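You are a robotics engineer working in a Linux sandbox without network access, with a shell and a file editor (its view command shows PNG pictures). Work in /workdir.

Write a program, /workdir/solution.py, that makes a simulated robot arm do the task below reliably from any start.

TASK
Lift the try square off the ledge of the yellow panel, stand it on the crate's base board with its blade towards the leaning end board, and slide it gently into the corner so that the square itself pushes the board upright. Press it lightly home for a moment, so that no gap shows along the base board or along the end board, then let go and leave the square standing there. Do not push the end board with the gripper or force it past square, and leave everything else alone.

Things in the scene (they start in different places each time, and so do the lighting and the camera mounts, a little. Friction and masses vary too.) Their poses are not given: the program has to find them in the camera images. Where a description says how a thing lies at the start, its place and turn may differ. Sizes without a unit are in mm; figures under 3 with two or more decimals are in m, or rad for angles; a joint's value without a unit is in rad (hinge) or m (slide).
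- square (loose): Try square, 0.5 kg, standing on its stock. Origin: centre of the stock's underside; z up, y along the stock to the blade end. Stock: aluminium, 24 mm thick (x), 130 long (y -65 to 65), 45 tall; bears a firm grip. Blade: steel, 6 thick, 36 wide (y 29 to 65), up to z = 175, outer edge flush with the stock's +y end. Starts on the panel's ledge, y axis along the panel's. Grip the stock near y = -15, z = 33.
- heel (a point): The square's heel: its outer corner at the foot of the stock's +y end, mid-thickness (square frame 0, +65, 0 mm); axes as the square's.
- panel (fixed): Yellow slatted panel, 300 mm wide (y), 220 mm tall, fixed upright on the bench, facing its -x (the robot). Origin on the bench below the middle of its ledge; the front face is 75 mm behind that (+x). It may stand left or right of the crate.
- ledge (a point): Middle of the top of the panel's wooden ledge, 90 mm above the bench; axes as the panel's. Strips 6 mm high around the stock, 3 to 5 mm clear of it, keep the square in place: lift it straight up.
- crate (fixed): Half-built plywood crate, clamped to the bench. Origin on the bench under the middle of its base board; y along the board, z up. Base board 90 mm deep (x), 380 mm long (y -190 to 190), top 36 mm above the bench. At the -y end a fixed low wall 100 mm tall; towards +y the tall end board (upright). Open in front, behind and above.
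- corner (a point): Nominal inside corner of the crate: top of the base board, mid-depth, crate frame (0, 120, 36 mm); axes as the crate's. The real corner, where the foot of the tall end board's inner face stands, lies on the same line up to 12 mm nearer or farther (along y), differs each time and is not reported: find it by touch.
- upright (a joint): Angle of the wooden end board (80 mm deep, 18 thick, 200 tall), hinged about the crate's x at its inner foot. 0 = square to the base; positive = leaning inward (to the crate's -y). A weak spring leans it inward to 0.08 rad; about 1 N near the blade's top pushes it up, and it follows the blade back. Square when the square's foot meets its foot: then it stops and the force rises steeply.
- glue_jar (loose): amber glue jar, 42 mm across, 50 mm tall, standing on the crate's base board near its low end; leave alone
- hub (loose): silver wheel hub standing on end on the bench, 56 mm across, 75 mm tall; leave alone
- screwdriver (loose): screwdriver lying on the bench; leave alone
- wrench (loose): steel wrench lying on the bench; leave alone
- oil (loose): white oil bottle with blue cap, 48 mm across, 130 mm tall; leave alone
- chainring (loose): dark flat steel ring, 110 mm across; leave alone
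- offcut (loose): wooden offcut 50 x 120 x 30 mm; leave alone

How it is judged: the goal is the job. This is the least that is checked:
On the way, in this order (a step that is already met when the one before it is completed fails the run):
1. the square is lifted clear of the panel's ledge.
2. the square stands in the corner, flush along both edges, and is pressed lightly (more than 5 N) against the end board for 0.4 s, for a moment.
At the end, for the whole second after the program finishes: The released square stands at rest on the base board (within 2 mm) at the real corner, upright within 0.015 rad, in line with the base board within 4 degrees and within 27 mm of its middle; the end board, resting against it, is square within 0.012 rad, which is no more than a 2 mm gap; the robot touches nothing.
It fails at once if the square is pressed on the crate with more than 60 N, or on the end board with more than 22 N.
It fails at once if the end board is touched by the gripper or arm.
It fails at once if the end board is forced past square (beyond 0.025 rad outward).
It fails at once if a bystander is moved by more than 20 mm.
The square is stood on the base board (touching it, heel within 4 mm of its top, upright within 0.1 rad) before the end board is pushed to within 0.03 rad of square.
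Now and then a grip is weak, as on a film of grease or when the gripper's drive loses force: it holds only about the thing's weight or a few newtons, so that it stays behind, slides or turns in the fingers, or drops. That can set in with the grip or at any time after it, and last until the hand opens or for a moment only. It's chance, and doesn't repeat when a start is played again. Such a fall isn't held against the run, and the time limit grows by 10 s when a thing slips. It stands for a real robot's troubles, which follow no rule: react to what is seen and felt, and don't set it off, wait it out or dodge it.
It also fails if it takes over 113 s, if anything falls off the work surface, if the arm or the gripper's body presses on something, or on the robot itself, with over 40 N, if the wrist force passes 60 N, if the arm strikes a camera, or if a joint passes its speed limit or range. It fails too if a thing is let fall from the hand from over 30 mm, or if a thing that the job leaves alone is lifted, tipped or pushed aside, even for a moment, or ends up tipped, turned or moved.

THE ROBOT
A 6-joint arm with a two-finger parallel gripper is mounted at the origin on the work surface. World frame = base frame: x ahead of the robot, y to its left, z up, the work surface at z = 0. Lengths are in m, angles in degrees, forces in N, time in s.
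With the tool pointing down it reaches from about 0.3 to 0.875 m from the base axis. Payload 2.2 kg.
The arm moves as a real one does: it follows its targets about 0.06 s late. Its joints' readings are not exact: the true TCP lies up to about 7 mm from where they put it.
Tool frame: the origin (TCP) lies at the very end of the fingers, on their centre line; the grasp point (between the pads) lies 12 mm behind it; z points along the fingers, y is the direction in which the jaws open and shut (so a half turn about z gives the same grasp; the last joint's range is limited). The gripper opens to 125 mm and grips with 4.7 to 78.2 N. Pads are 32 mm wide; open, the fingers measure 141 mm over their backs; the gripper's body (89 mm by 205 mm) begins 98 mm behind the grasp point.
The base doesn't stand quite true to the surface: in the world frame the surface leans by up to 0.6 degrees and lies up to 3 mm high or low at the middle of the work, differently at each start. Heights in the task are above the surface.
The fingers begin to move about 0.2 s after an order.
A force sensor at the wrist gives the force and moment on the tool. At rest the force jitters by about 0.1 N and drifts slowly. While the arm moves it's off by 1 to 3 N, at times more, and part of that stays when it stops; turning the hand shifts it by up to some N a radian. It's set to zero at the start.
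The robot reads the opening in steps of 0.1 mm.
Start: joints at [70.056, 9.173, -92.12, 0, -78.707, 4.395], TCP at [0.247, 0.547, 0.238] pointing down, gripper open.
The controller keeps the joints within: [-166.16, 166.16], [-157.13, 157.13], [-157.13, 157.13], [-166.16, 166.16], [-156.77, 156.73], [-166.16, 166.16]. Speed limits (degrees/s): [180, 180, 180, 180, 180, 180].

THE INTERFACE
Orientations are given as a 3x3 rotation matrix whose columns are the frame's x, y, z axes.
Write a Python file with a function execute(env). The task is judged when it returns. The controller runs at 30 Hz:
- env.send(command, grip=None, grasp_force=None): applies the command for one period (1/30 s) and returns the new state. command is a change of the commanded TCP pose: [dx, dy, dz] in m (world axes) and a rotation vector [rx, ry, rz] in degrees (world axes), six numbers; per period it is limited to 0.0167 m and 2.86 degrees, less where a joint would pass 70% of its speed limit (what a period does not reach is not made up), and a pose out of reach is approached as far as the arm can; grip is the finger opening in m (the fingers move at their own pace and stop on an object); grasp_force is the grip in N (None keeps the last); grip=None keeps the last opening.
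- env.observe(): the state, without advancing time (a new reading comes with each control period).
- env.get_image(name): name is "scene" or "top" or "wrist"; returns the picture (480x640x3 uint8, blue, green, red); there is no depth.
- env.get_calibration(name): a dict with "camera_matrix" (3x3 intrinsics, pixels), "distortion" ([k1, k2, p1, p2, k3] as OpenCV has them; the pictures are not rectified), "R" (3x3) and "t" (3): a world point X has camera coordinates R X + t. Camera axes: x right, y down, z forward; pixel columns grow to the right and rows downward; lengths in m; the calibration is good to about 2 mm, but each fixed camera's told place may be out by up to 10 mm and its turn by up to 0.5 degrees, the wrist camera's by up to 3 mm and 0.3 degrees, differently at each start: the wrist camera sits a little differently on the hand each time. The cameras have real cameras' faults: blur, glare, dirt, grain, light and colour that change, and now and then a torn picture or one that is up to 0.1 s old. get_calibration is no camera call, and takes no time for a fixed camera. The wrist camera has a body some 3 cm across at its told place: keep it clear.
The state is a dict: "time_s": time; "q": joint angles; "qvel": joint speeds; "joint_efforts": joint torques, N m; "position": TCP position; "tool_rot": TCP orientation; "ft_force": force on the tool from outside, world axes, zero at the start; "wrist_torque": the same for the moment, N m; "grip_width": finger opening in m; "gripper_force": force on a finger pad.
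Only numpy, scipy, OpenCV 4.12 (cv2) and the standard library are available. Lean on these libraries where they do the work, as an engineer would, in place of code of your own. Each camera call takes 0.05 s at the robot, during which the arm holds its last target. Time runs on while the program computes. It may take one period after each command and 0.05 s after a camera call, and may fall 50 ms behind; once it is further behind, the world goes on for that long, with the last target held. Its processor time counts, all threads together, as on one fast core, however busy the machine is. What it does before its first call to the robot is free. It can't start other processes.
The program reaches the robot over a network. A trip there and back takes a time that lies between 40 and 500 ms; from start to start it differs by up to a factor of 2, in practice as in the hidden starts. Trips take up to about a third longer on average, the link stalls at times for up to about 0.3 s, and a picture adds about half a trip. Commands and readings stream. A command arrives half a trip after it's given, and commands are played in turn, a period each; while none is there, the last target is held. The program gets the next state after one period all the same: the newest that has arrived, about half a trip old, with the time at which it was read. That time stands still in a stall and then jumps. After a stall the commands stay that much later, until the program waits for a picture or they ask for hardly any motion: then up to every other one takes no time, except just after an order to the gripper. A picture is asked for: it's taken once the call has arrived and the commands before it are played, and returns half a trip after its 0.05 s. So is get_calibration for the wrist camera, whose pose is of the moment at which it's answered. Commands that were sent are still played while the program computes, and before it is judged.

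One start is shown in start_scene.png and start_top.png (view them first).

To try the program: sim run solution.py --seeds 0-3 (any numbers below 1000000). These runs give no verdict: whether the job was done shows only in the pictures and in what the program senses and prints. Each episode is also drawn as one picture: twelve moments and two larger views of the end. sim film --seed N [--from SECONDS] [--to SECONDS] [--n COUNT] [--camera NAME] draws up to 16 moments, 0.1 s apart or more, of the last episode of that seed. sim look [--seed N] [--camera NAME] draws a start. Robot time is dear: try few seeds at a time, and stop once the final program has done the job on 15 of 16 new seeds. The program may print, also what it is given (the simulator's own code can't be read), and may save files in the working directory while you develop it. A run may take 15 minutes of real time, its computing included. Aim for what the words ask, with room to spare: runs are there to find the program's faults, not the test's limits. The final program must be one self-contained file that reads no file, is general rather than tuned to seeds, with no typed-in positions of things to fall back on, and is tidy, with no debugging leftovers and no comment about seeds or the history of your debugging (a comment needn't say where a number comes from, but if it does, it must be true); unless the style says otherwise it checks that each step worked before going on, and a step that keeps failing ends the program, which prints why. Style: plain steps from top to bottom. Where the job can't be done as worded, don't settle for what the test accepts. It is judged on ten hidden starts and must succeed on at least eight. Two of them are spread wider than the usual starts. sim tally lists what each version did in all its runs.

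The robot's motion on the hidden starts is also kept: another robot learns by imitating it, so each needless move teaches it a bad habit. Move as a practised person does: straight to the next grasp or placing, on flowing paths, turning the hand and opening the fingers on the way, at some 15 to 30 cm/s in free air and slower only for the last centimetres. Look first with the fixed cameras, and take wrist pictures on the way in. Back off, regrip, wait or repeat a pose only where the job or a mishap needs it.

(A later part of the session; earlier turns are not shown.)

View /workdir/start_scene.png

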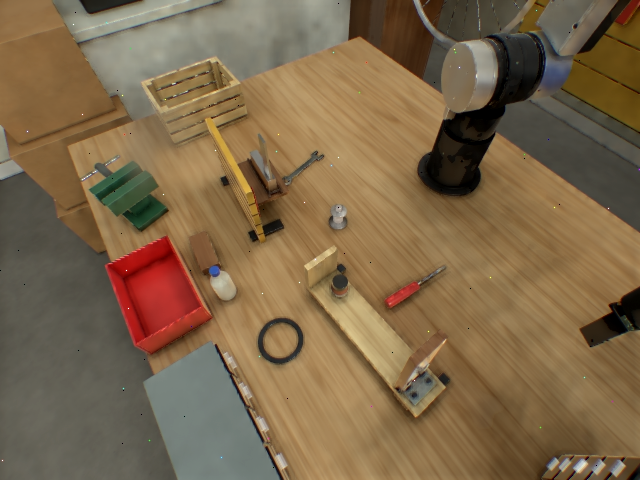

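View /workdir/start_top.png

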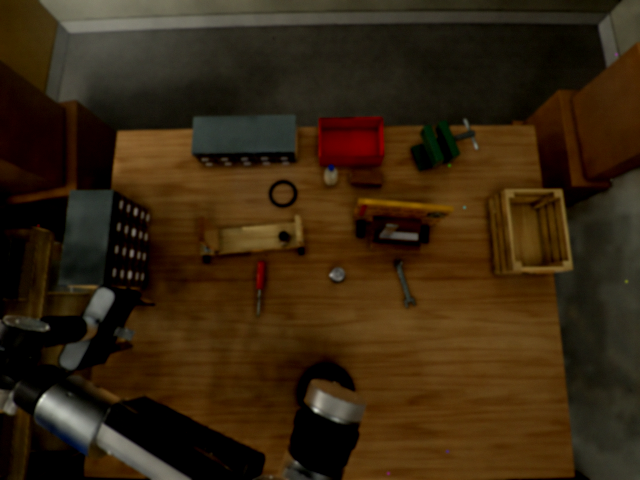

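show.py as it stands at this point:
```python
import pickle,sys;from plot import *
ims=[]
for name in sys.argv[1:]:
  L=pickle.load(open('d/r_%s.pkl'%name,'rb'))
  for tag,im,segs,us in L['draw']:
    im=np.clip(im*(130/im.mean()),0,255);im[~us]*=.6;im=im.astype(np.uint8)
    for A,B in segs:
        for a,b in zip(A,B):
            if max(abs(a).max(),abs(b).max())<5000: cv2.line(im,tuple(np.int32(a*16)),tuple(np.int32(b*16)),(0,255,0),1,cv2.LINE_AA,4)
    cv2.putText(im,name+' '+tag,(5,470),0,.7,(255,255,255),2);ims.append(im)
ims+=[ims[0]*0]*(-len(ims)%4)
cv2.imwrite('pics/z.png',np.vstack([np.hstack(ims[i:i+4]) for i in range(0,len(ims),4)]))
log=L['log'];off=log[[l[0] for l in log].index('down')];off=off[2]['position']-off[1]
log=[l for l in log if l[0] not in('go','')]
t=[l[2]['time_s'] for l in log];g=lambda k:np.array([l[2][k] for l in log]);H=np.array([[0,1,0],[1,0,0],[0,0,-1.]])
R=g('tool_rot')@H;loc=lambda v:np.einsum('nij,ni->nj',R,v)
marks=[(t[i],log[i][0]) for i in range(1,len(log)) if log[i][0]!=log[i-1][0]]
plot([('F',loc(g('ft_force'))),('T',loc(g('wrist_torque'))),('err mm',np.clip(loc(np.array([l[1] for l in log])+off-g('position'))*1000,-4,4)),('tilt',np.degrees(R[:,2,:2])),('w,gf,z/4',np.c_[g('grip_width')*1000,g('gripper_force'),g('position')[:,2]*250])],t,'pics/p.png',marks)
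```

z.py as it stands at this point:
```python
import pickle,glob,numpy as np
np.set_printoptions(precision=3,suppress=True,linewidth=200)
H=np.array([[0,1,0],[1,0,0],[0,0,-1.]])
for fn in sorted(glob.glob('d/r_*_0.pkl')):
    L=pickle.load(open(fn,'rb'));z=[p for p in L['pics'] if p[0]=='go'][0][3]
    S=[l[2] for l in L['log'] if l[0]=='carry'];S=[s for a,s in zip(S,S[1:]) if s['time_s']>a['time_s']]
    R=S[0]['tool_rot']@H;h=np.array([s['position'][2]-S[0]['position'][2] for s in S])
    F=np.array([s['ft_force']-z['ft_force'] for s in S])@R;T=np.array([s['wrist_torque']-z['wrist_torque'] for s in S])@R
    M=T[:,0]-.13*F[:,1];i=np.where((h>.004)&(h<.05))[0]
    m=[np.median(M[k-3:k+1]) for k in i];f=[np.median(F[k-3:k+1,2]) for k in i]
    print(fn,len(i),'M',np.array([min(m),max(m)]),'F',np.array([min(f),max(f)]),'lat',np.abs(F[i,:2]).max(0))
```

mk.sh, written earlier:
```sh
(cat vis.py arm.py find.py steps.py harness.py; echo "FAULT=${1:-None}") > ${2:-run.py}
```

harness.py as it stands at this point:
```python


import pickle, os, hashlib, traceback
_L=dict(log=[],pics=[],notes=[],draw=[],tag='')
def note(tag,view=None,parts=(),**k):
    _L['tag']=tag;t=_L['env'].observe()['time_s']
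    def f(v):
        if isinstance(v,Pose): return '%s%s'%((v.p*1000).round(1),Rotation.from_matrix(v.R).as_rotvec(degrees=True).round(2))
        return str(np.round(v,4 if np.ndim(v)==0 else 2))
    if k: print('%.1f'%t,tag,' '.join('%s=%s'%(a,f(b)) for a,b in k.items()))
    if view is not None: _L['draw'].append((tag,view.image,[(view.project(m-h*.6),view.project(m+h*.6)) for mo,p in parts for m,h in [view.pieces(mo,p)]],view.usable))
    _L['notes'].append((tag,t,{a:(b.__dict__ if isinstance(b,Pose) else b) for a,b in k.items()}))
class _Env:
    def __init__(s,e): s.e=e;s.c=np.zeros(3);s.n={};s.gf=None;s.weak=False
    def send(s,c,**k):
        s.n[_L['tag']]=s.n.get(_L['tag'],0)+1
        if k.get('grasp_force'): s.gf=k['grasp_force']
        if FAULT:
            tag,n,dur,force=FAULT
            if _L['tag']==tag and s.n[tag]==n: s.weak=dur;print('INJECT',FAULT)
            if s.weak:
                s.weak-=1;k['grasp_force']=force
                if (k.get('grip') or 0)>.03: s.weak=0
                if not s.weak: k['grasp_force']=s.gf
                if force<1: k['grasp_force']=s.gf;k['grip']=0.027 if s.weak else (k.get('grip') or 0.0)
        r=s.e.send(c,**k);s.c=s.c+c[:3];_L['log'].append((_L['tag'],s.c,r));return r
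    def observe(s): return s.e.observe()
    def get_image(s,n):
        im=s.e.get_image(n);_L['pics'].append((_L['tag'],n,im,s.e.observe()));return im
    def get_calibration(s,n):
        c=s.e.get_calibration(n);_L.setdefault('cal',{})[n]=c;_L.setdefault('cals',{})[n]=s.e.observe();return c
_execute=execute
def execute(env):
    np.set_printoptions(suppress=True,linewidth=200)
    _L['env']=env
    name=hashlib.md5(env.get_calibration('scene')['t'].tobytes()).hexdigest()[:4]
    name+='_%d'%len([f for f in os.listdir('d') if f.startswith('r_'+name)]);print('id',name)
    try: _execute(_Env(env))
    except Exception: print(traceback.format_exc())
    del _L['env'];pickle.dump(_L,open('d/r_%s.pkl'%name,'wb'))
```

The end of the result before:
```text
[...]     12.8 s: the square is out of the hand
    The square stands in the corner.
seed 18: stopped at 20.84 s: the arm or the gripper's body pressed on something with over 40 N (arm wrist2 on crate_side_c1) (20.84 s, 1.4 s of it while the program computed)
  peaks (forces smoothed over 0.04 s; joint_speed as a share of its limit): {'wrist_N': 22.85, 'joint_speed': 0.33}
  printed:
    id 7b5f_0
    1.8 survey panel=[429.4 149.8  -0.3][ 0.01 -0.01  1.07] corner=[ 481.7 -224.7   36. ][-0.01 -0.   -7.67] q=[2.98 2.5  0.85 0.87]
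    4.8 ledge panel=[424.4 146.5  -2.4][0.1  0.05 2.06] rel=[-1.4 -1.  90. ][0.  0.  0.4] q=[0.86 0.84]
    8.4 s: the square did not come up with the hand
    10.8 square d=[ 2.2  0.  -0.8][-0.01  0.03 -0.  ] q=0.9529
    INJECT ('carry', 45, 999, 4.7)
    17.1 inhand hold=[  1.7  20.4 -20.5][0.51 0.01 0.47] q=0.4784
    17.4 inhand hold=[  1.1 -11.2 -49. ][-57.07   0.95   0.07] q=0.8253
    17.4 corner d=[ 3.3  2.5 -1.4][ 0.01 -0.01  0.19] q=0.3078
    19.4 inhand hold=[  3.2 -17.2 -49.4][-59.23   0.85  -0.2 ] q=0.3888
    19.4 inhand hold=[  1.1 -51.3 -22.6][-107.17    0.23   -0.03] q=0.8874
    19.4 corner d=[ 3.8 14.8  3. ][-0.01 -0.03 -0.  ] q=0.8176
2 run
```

```bash
cd /workdir; sed -i 's/return str(np.round(v,4/return str(np.round(np.array(v,float),4/' harness.py; python3 show.py b0d1_0 ; ls d | grep 7b5f; sim film --seed 17 --from 7.5 --to 14 --n 12 --camera wrist;  sim film --seed 18 --from 6.5 --to 20 --n 16 --camera scene
```

View /workdir/pics/p.png

View /workdir/pics/z.png

```text
picture: /workdir/pics/part_0_17.png
picture: /workdir/pics/part_1_18.png
```

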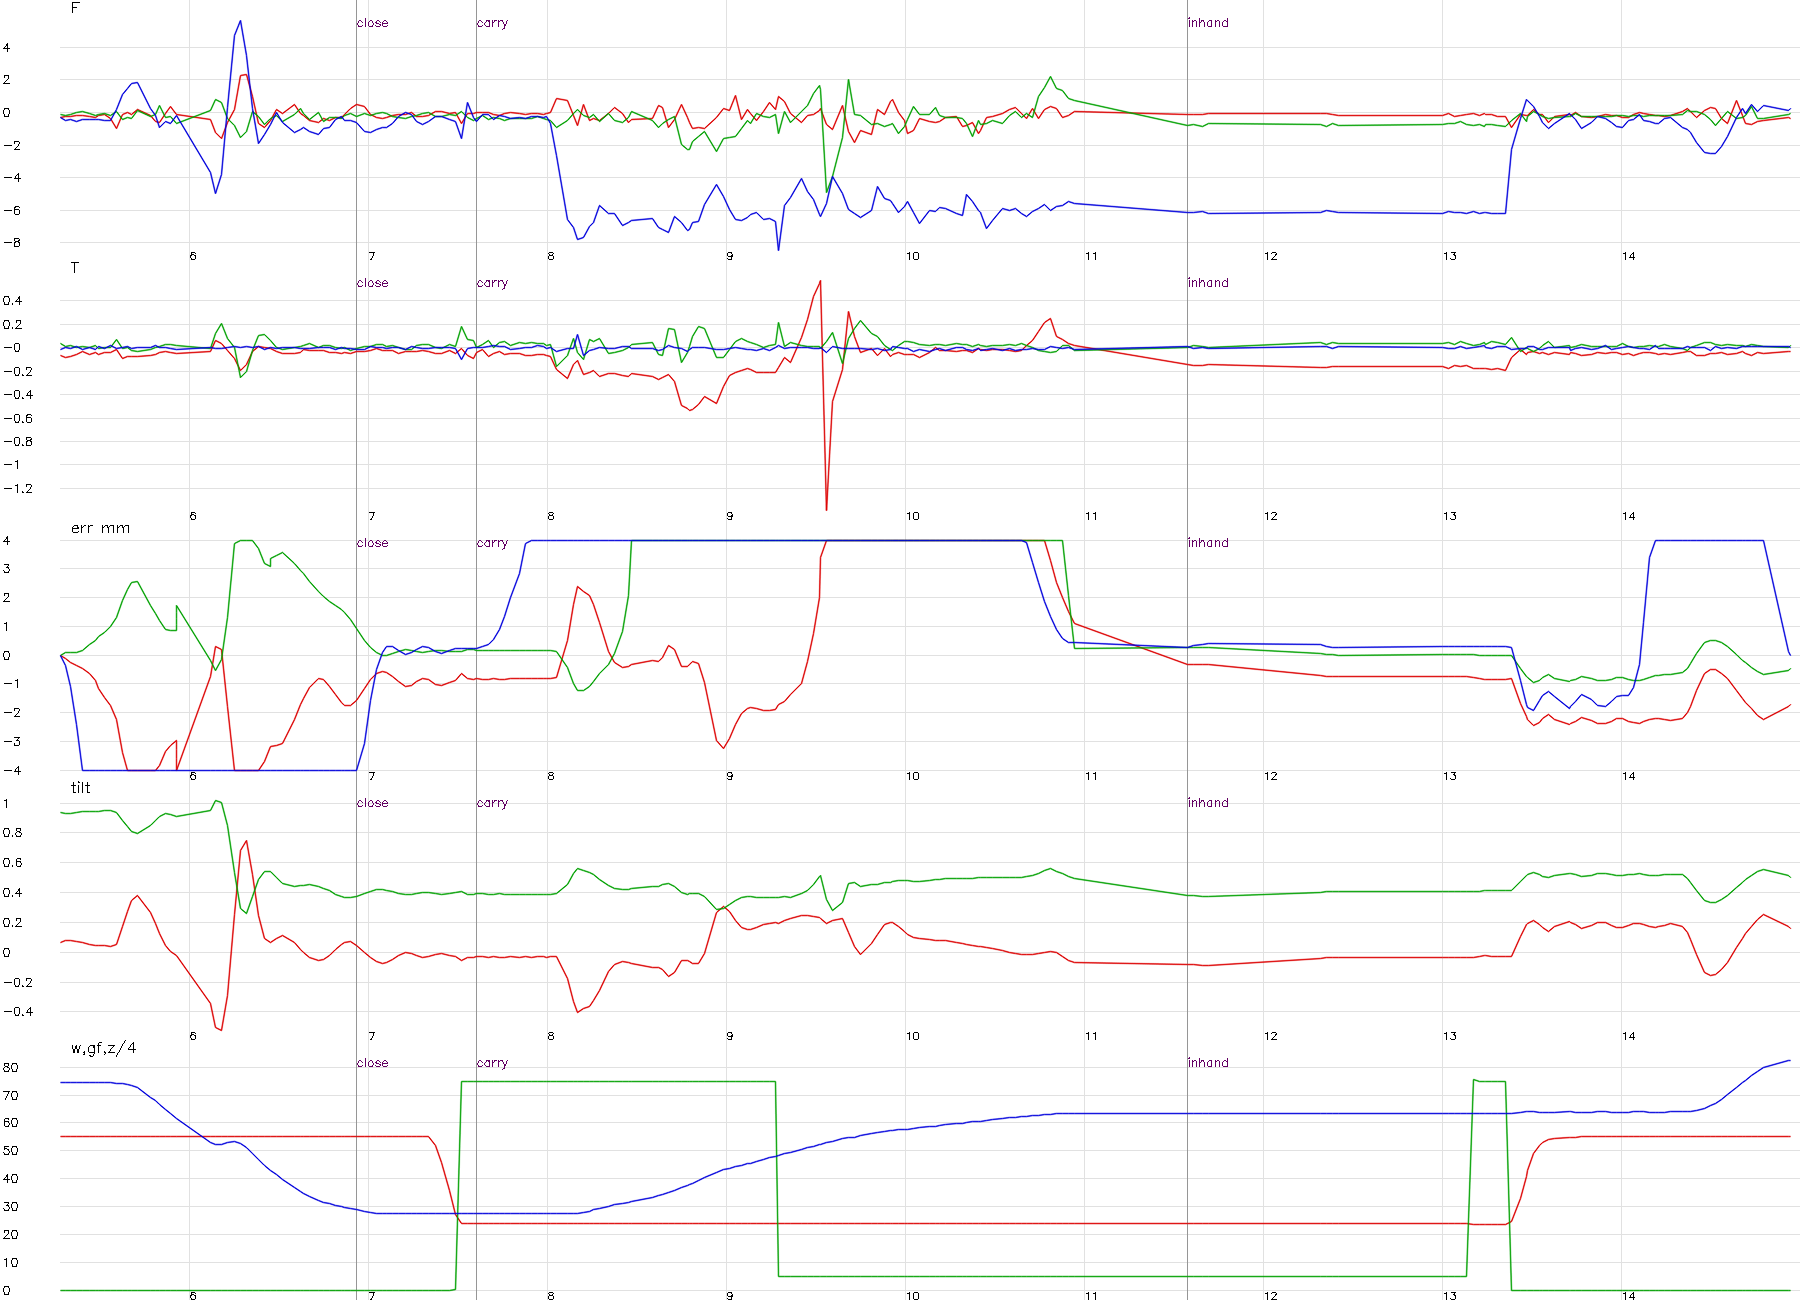

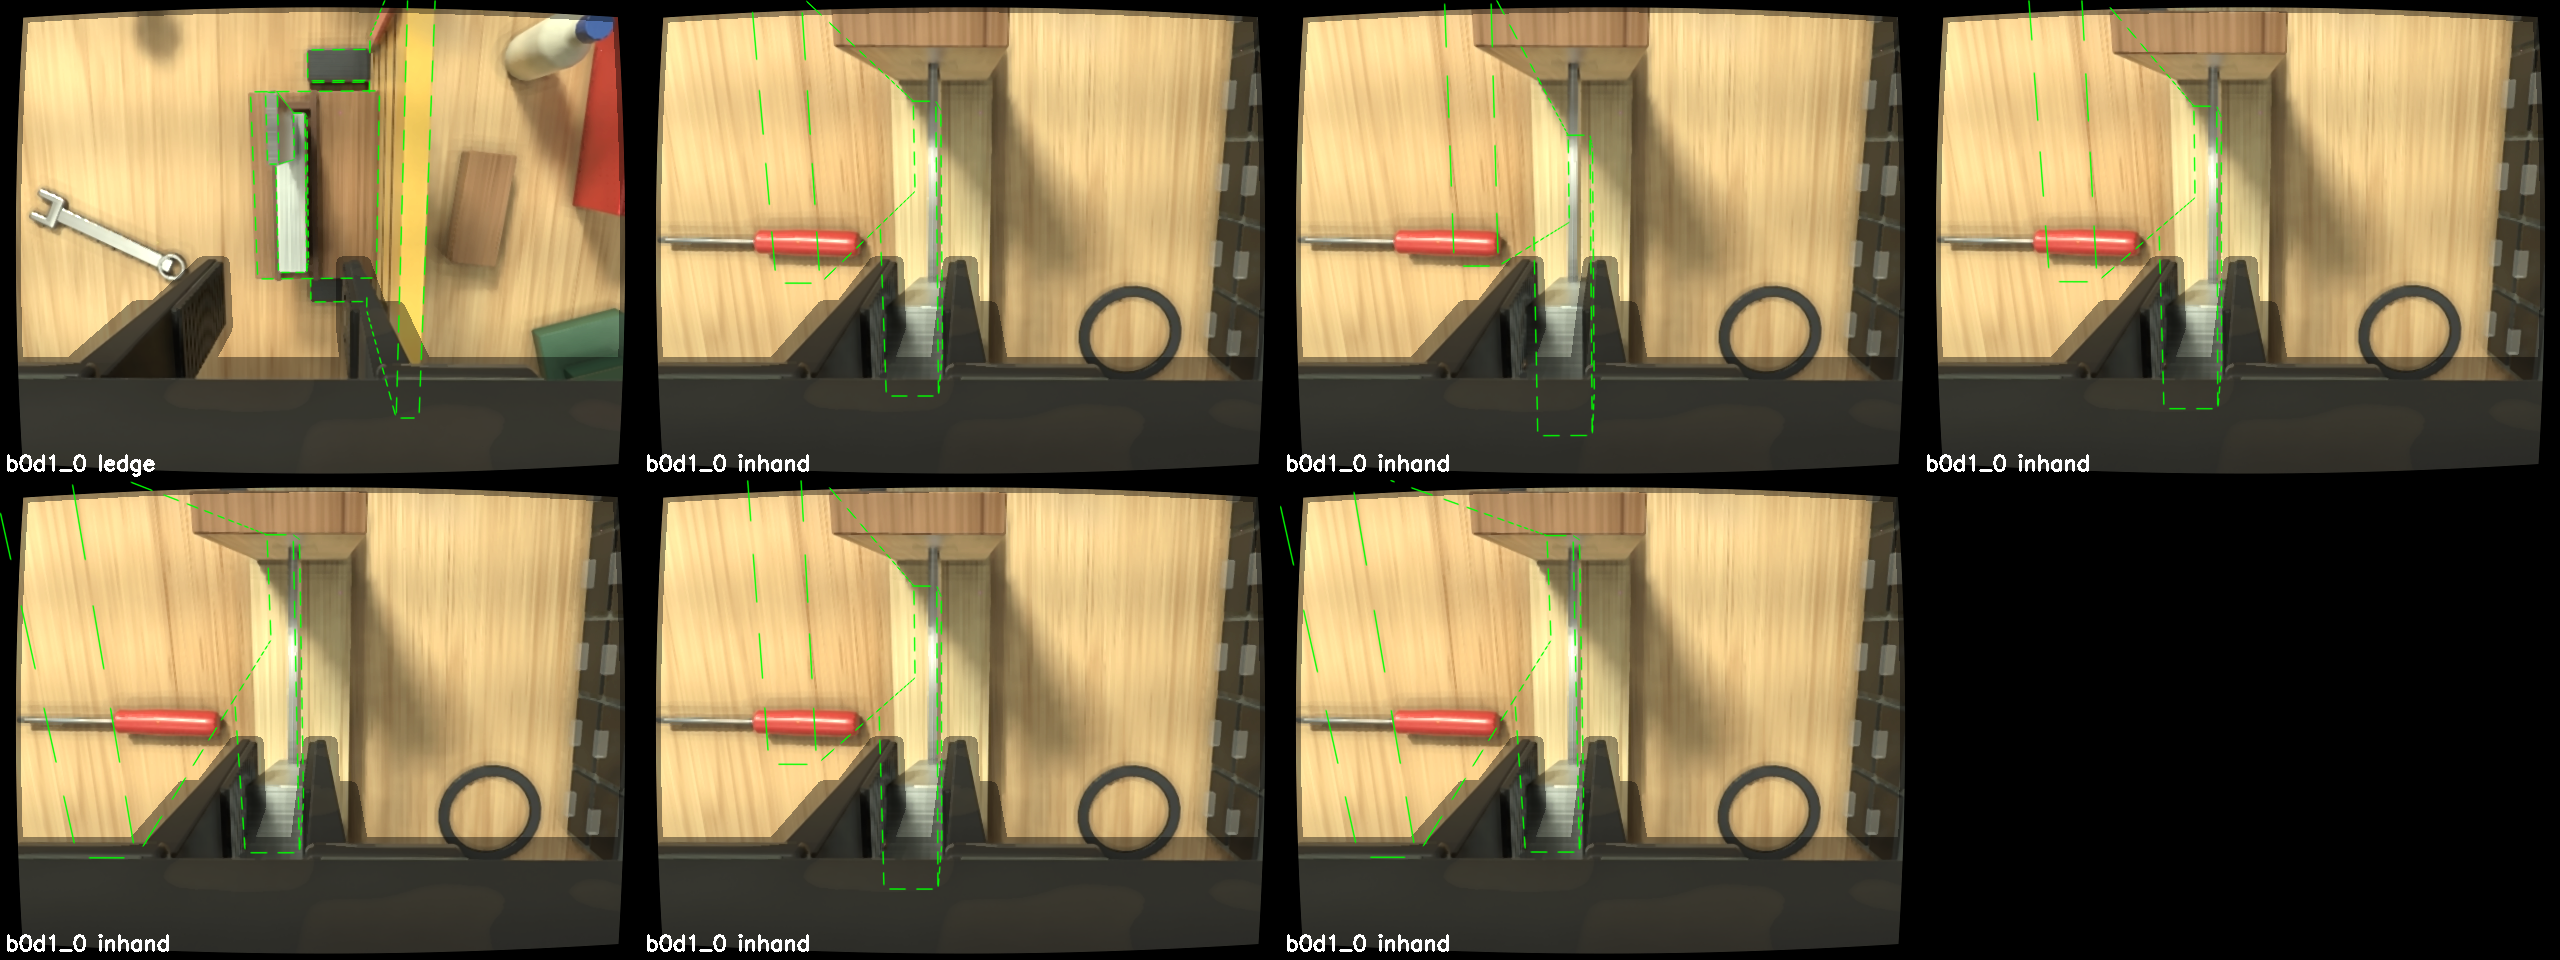

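View /workdir/pics/part_1_18.png

```bash
cd /workdir; python3 - <<'E'
import pickle,cv2,numpy as np
L=pickle.load(open('d/r_b0d1_0.pkl','rb'))
cv2.imwrite('pics/z.png',np.hstack([p[2] for p in L['pics'][-3:]]))
E
```

View /workdir/pics/z.png

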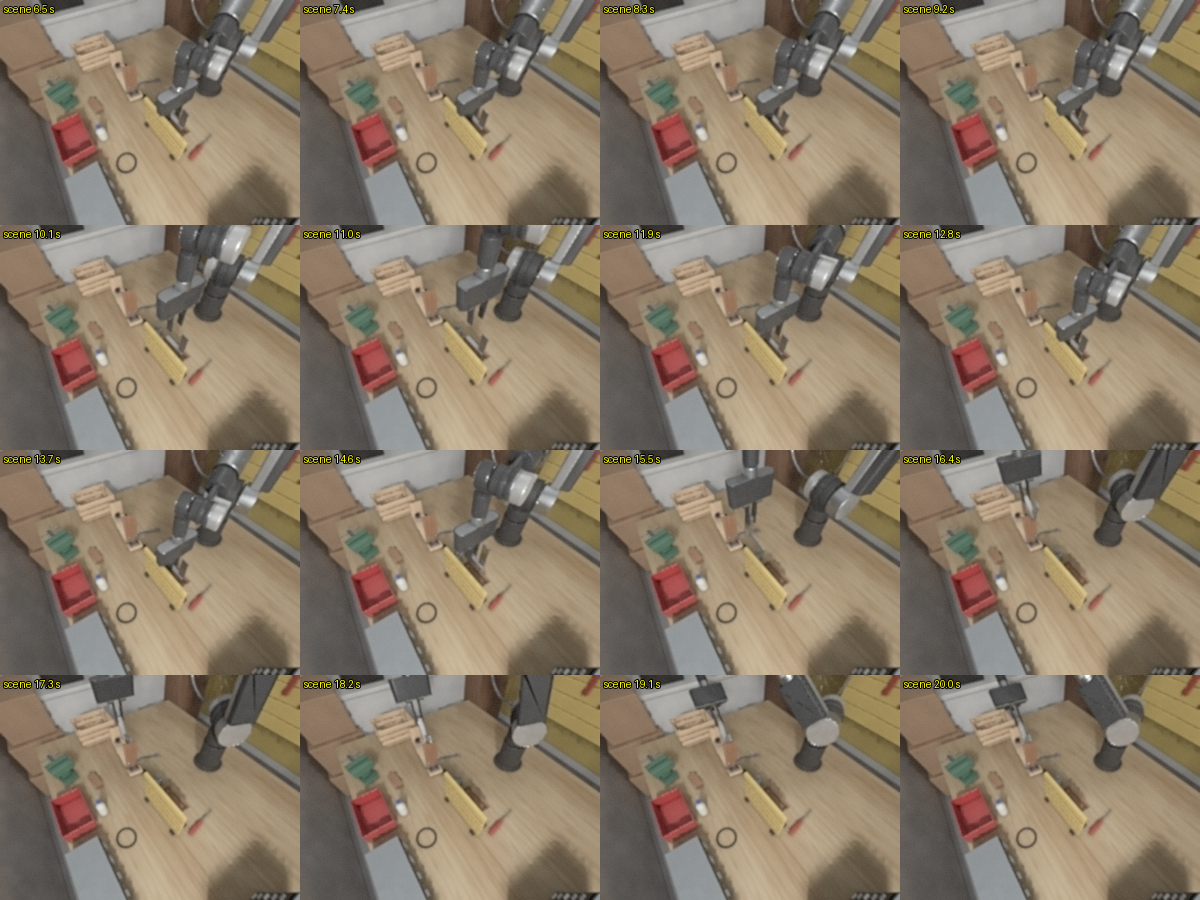

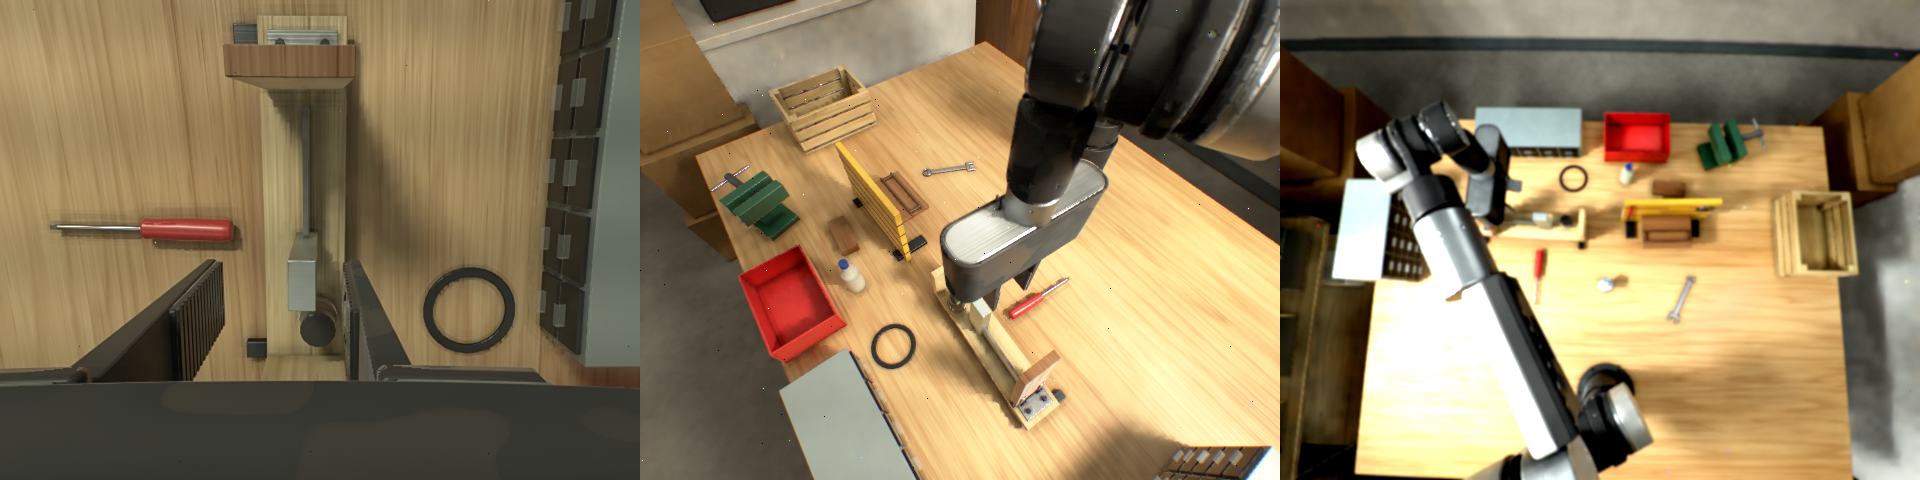

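```bash
cd /workdir; python3 - <<'E'
s=open('harness.py').read()
a=s.index("        if FAULT:");b=s.index("        r=s.e.send")
s=s[:a]+'''        if FAULT:
            tag,n,dur,drop=FAULT
            if _L['tag']==tag and s.n[tag]==n: s.weak=1;print('INJECT',FAULT)
            if s.weak:
                s.weak+=1;k['grasp_force']=4.7
                if (k.get('grip') or 0)>.03: s.weak=0;k['grasp_force']=s.gf
                elif s.weak>dur+8 and drop: k['grip']=0.0
                elif s.weak>dur and drop: k['grip']=0.028
                elif s.weak>dur: s.weak=0;k['grasp_force']=s.gf
'''+s[b:]
s=s.replace("    np.set_printoptions(suppress","    global FAULT\n    if isinstance(FAULT,list): FAULT=FAULT[int(hashlib.md5(env.get_calibration('scene')['t'].tobytes()).hexdigest(),16)%len(FAULT)]\n    np.set_printoptions(suppress")
open('harness.py','w').write(s)
E
i=0; for f in "('carry',30,4,1)" "('carry',45,5,1)" "('carry',60,3,1)" "('carry',75,6,1)" "('lower',8,4,1)" "('carry',52,1,1)"; do sh mk.sh "$f" f$i.py; sim run f$i.py --seeds $((20+i)) | grep -v -e drawn -e survey -e ledge -e inhand -e '1 run'; i=$((i+1)); done
python3 - <<'E'
import pickle,cv2,numpy as np,glob,os
rows=[]
for f in sorted(glob.glob('d/r_*'),key=os.path.getmtime)[-6:]:
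    L=pickle.load(open(f,'rb'));rows.append(np.vstack([p[2] for p in L['pics'][-3:-1]]));print(f)
cv2.imwrite('pics/z.png',np.vstack([np.hstack(rows[:3]),np.hstack(rows[3:])]))
E
```

View /workdir/pics/z.png

```text
seed 20: ran (14.02 s, 0.88 s of it while the program computed)
  peaks (forces smoothed over 0.04 s; joint_speed as a share of its limit): {'wrist_N': 6.76, 'joint_speed': 0.33}
  printed:
    id 2fe7_0
    INJECT ('carry', 30, 4, 1)
    9.5 s: the square fell
    The square stands in the corner.
seed 21: ran (15.87 s, 0.85 s of it while the program computed)
  peaks (forces smoothed over 0.04 s; joint_speed as a share of its limit): {'wrist_N': 10.79, 'joint_speed': 0.35}
  printed:
    id 8555_0
    INJECT ('carry', 45, 5, 1)
    11.4 s: the square fell
    The square stands in the corner.
seed 22: ran (14.77 s, 0.97 s of it while the program computed)
  peaks (forces smoothed over 0.04 s; joint_speed as a share of its limit): {'wrist_N': 6.99, 'joint_speed': 0.34}
  printed:
    id 1bee_0
    INJECT ('carry', 60, 3, 1)
    10.1 s: the square fell
    The square stands in the corner.
seed 23: ran (17.99 s, 1.52 s of it while the program computed)
  peaks (forces smoothed over 0.04 s; joint_speed as a share of its limit): {'wrist_N': 10.8, 'joint_speed': 0.29}
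  printed:
    id 8bac_0
    INJECT ('carry', 75, 6, 1)
    13.4 corner d=[-8.  -0.8  0.1][-0.01  0.    0.33] q=1.0
    13.1 s: the square is out of the hand
    The square stands in the corner.
seed 24: stopped at 13.34 s: the arm or the gripper's body pressed on something with over 40 N (gripper body/arm wrist3 on square_c1) (13.34 s, 0.92 s of it while the program computed)
  peaks (forces smoothed over 0.04 s; joint_speed as a share of its limit): {'wrist_N': 49.11, 'joint_speed': 0.26}
  printed:
    id 6d5d_0
    11.5 corner d=[ 0.6  2.4 -1.1][ 0.05 -0.01  0.08] q=0.4787
    INJECT ('lower', 8, 4, 1)
    12.9 hold left=0.0227 got=0.0309 resisted=0.0
seed 25: ran (16.5 s, 0.82 s of it while the program computed)
  peaks (forces smoothed over 0.04 s; joint_speed as a share of its limit): {'wrist_N': 7.63, 'joint_speed': 0.32}
  printed:
    id 8ff2_0
    INJECT ('carry', 52, 1, 1)
    11.5 s: the square fell
    The square stands in the corner.
d/r_b0d1_0.pkl
d/r_2fe7_0.pkl
d/r_8555_0.pkl
d/r_1bee_0.pkl
d/r_8bac_0.pkl
d/r_8ff2_0.pkl
```

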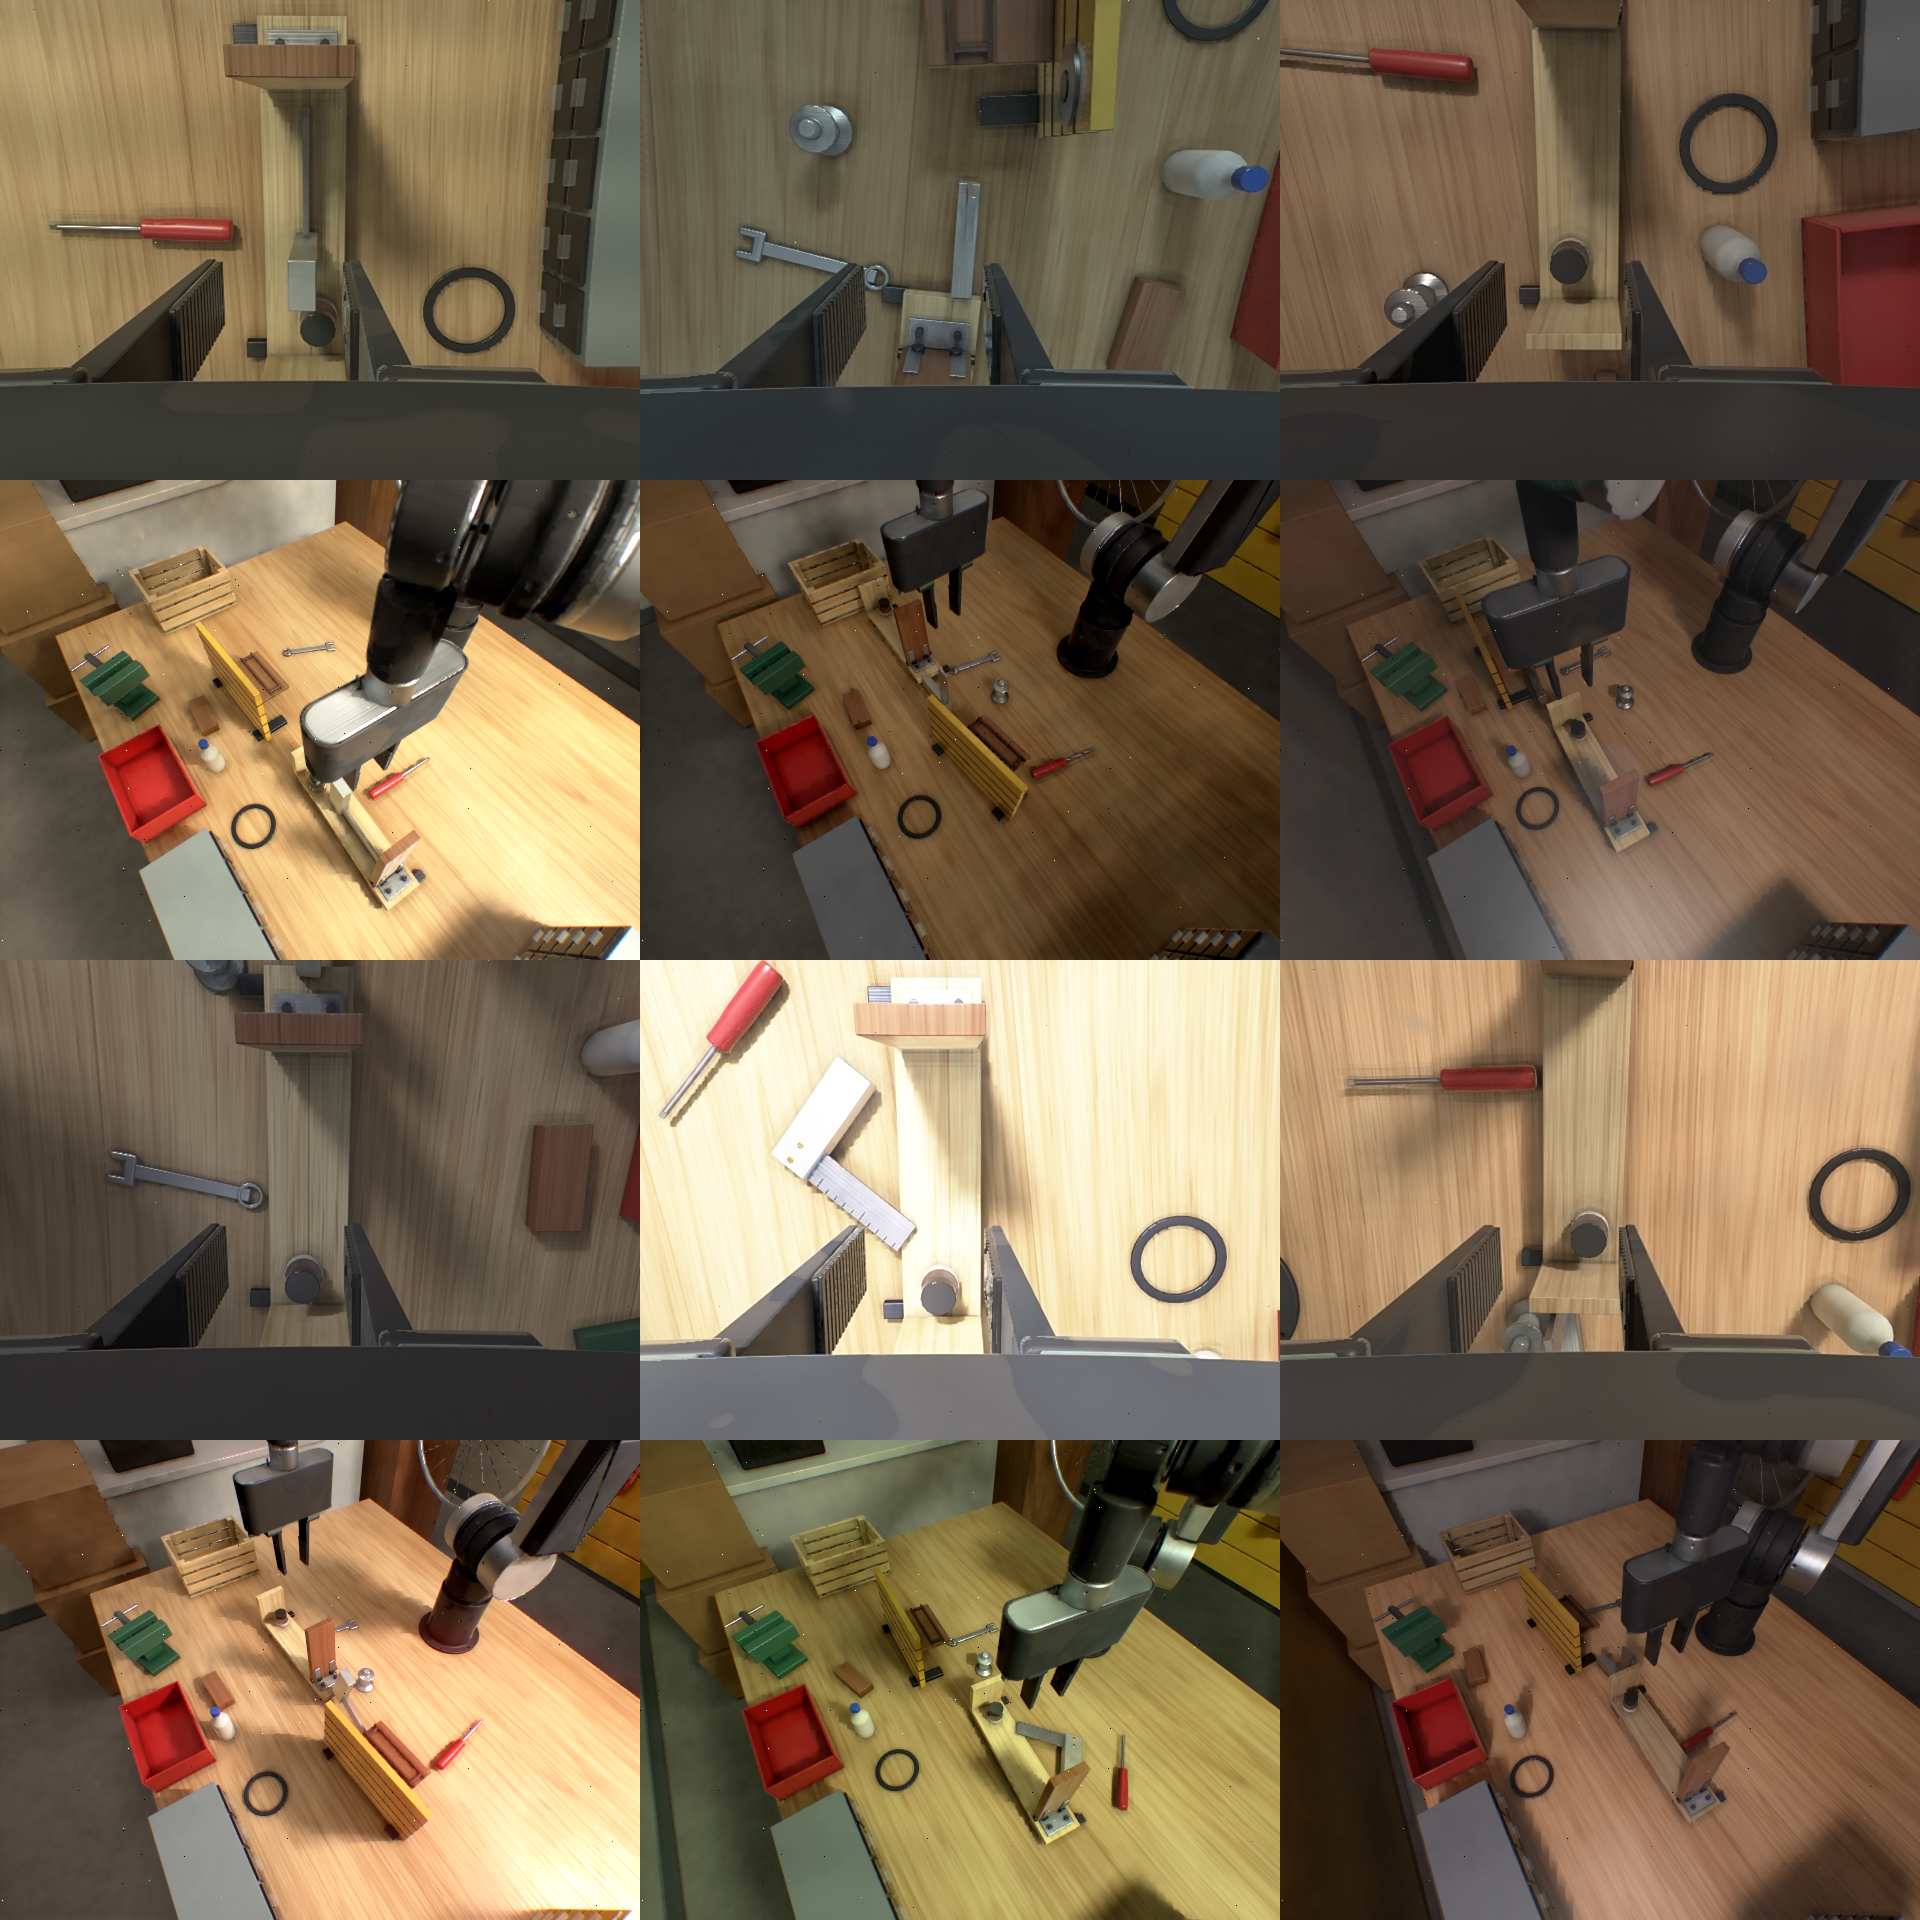

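```bash
cd /workdir; cat > z.py <<'E'
import pickle,glob,numpy as np
from scipy.spatial.transform import Rotation as Ro
np.set_printoptions(precision=3,suppress=True,linewidth=200)
H=np.array([[0,1,0],[1,0,0],[0,0,-1.]])
A=[];b=[]
for fn in sorted(glob.glob('d/r_*.pkl')):
    L=pickle.load(open(fn,'rb'))
    for l in L['log'][::15]:
        s=l[2];R=np.eye(3);Rs=[]
        for q,ax in zip(np.radians(s['q']),[(0,0,1),(0,1,0),(0,-1,0),(0,0,1),(0,-1,0),(0,0,1)]): R=R@Ro.from_rotvec(q*np.array(ax)).as_matrix();Rs.append(R)
        A.append(np.c_[Rs[0][:,2],Rs[0][:,1],Rs[1][:,2],Rs[2][:,2],Rs[3][:,1],Rs[4][:,2]]);b.append(s['position'])
    P=[p for p in L['pics'] if p[0]=='carry']
    S=[l[2] for l in L['log'] if l[0]=='lower'];S=[s for a,s in zip(S,S[1:]) if s['time_s']>a['time_s']]
    if not S: continue
    z=P[0][3];R=S[0]['tool_rot']@H;h=np.array([s['position'][2]-S[-1]['position'][2] for s in S])
    F=np.array([s['ft_force']-z['ft_force'] for s in S])@R;T=np.array([s['wrist_torque']-z['wrist_torque'] for s in S])@R
    M=T[:,0]-.13*F[:,1];i=[k for k in np.where((h>.012))[0] if k>5]
    m=[np.median(M[k-4:k+1]) for k in i];f=[np.median(F[k-4:k+1,2]) for k in i];y=[np.median(F[k-4:k+1,1]) for k in i]
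    print(fn,len(i),'M',np.array([min(m),max(m)]),'F',np.array([min(f),max(f)]),'Fy',np.array([min(y),max(y)]))
x,r,*_=np.linalg.lstsq(np.vstack(A),np.concatenate(b),rcond=None);print(x,np.abs(np.vstack(A)@x-np.concatenate(b)).max())
for fn in sorted(glob.glob('d/r_*.pkl')):
    L=pickle.load(open(fn,'rb'));c=L['cal']['scene'];C=-c['R'].T@c['t']
    d=[np.linalg.norm(l[2]['position']-l[2]['tool_rot'][:,2]*x[5]-C) for l in L['log']];print(round(min(d),2),end=' ')
L=pickle.load(open('d/r_b0d1_0.pkl','rb'));c=L['cal']['scene'];C=-c['R'].T@c['t'];s=L['pics'][-2][3];print(C,s['position'],s['position']-s['tool_rot'][:,2]*x[5]-C)
E
python3 z.py
```

```text
d/r_0c1d_0.pkl 42 M [-0.069  0.096] F [-1.285  2.214] Fy [-0.486  0.66 ]
d/r_1474_0.pkl 41 M [-0.055  0.09 ] F [-0.954  2.583] Fy [-0.848  0.193]
d/r_2900_0.pkl 47 M [-0.071  0.051] F [-0.598  2.593] Fy [-0.162  0.819]
d/r_318a_0.pkl 45 M [-0.023  0.095] F [-2.171  2.77 ] Fy [-1.248  0.12 ]
d/r_3d1d_0.pkl 38 M [-0.089  0.015] F [-4.518  2.57 ] Fy [-0.349  0.575]
d/r_44ec_0.pkl 41 M [-0.084  0.067] F [-1.281  2.85 ] Fy [-0.596  0.499]
d/r_458c_0.pkl 38 M [-0.054  0.067] F [-2.245  2.919] Fy [-0.965  0.808]
d/r_5be1_0.pkl 35 M [-0.061  0.049] F [-1.116  1.659] Fy [0.05  1.369]
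d/r_5be1_1.pkl 43 M [-0.058  0.052] F [-0.881  1.759] Fy [-0.712  0.706]
d/r_5c54_0.pkl 41 M [-0.072  0.017] F [-0.966  3.071] Fy [-1.068  0.06 ]
d/r_5f30_0.pkl 41 M [-0.079  0.043] F [-1.028  1.943] Fy [-0.365  0.727]
d/r_633b_0.pkl 34 M [-0.091  0.041] F [-1.034  3.366] Fy [-0.591  0.594]
d/r_6c43_0.pkl 33 M [-0.035  0.038] F [-1.383  2.846] Fy [-0.021  0.57 ]
d/r_6f81_0.pkl 34 M [-0.018  0.08 ] F [-0.902  2.932] Fy [-0.794  0.14 ]
d/r_77e6_0.pkl 47 M [-0.08   0.066] F [-1.095  2.936] Fy [-0.406  0.598]
d/r_9623_0.pkl 38 M [-0.071  0.042] F [-0.921  2.427] Fy [-0.296  0.36 ]
d/r_cabf_0.pkl 44 M [-0.067  0.042] F [-0.929  2.755] Fy [-0.676  0.157]
d/r_ff85_0.pkl 30 M [-0.061  0.054] F [-0.888  2.491] Fy [-0.448  0.455]
[ 0.34   0.016  0.404  0.544 -0.062  0.393] 1.1102230246251565e-15
0.34 0.24 0.39 0.34 0.42 0.28 0.39 0.37 0.38 0.39 0.38 0.41 0.42 0.39 0.39 0.35 0.28 0.39 0.36 0.43 0.33 0.26 0.36 0.34 [0.763 0.401 0.839] [0.575 0.273 0.33 ] [-0.188 -0.132 -0.115]
```

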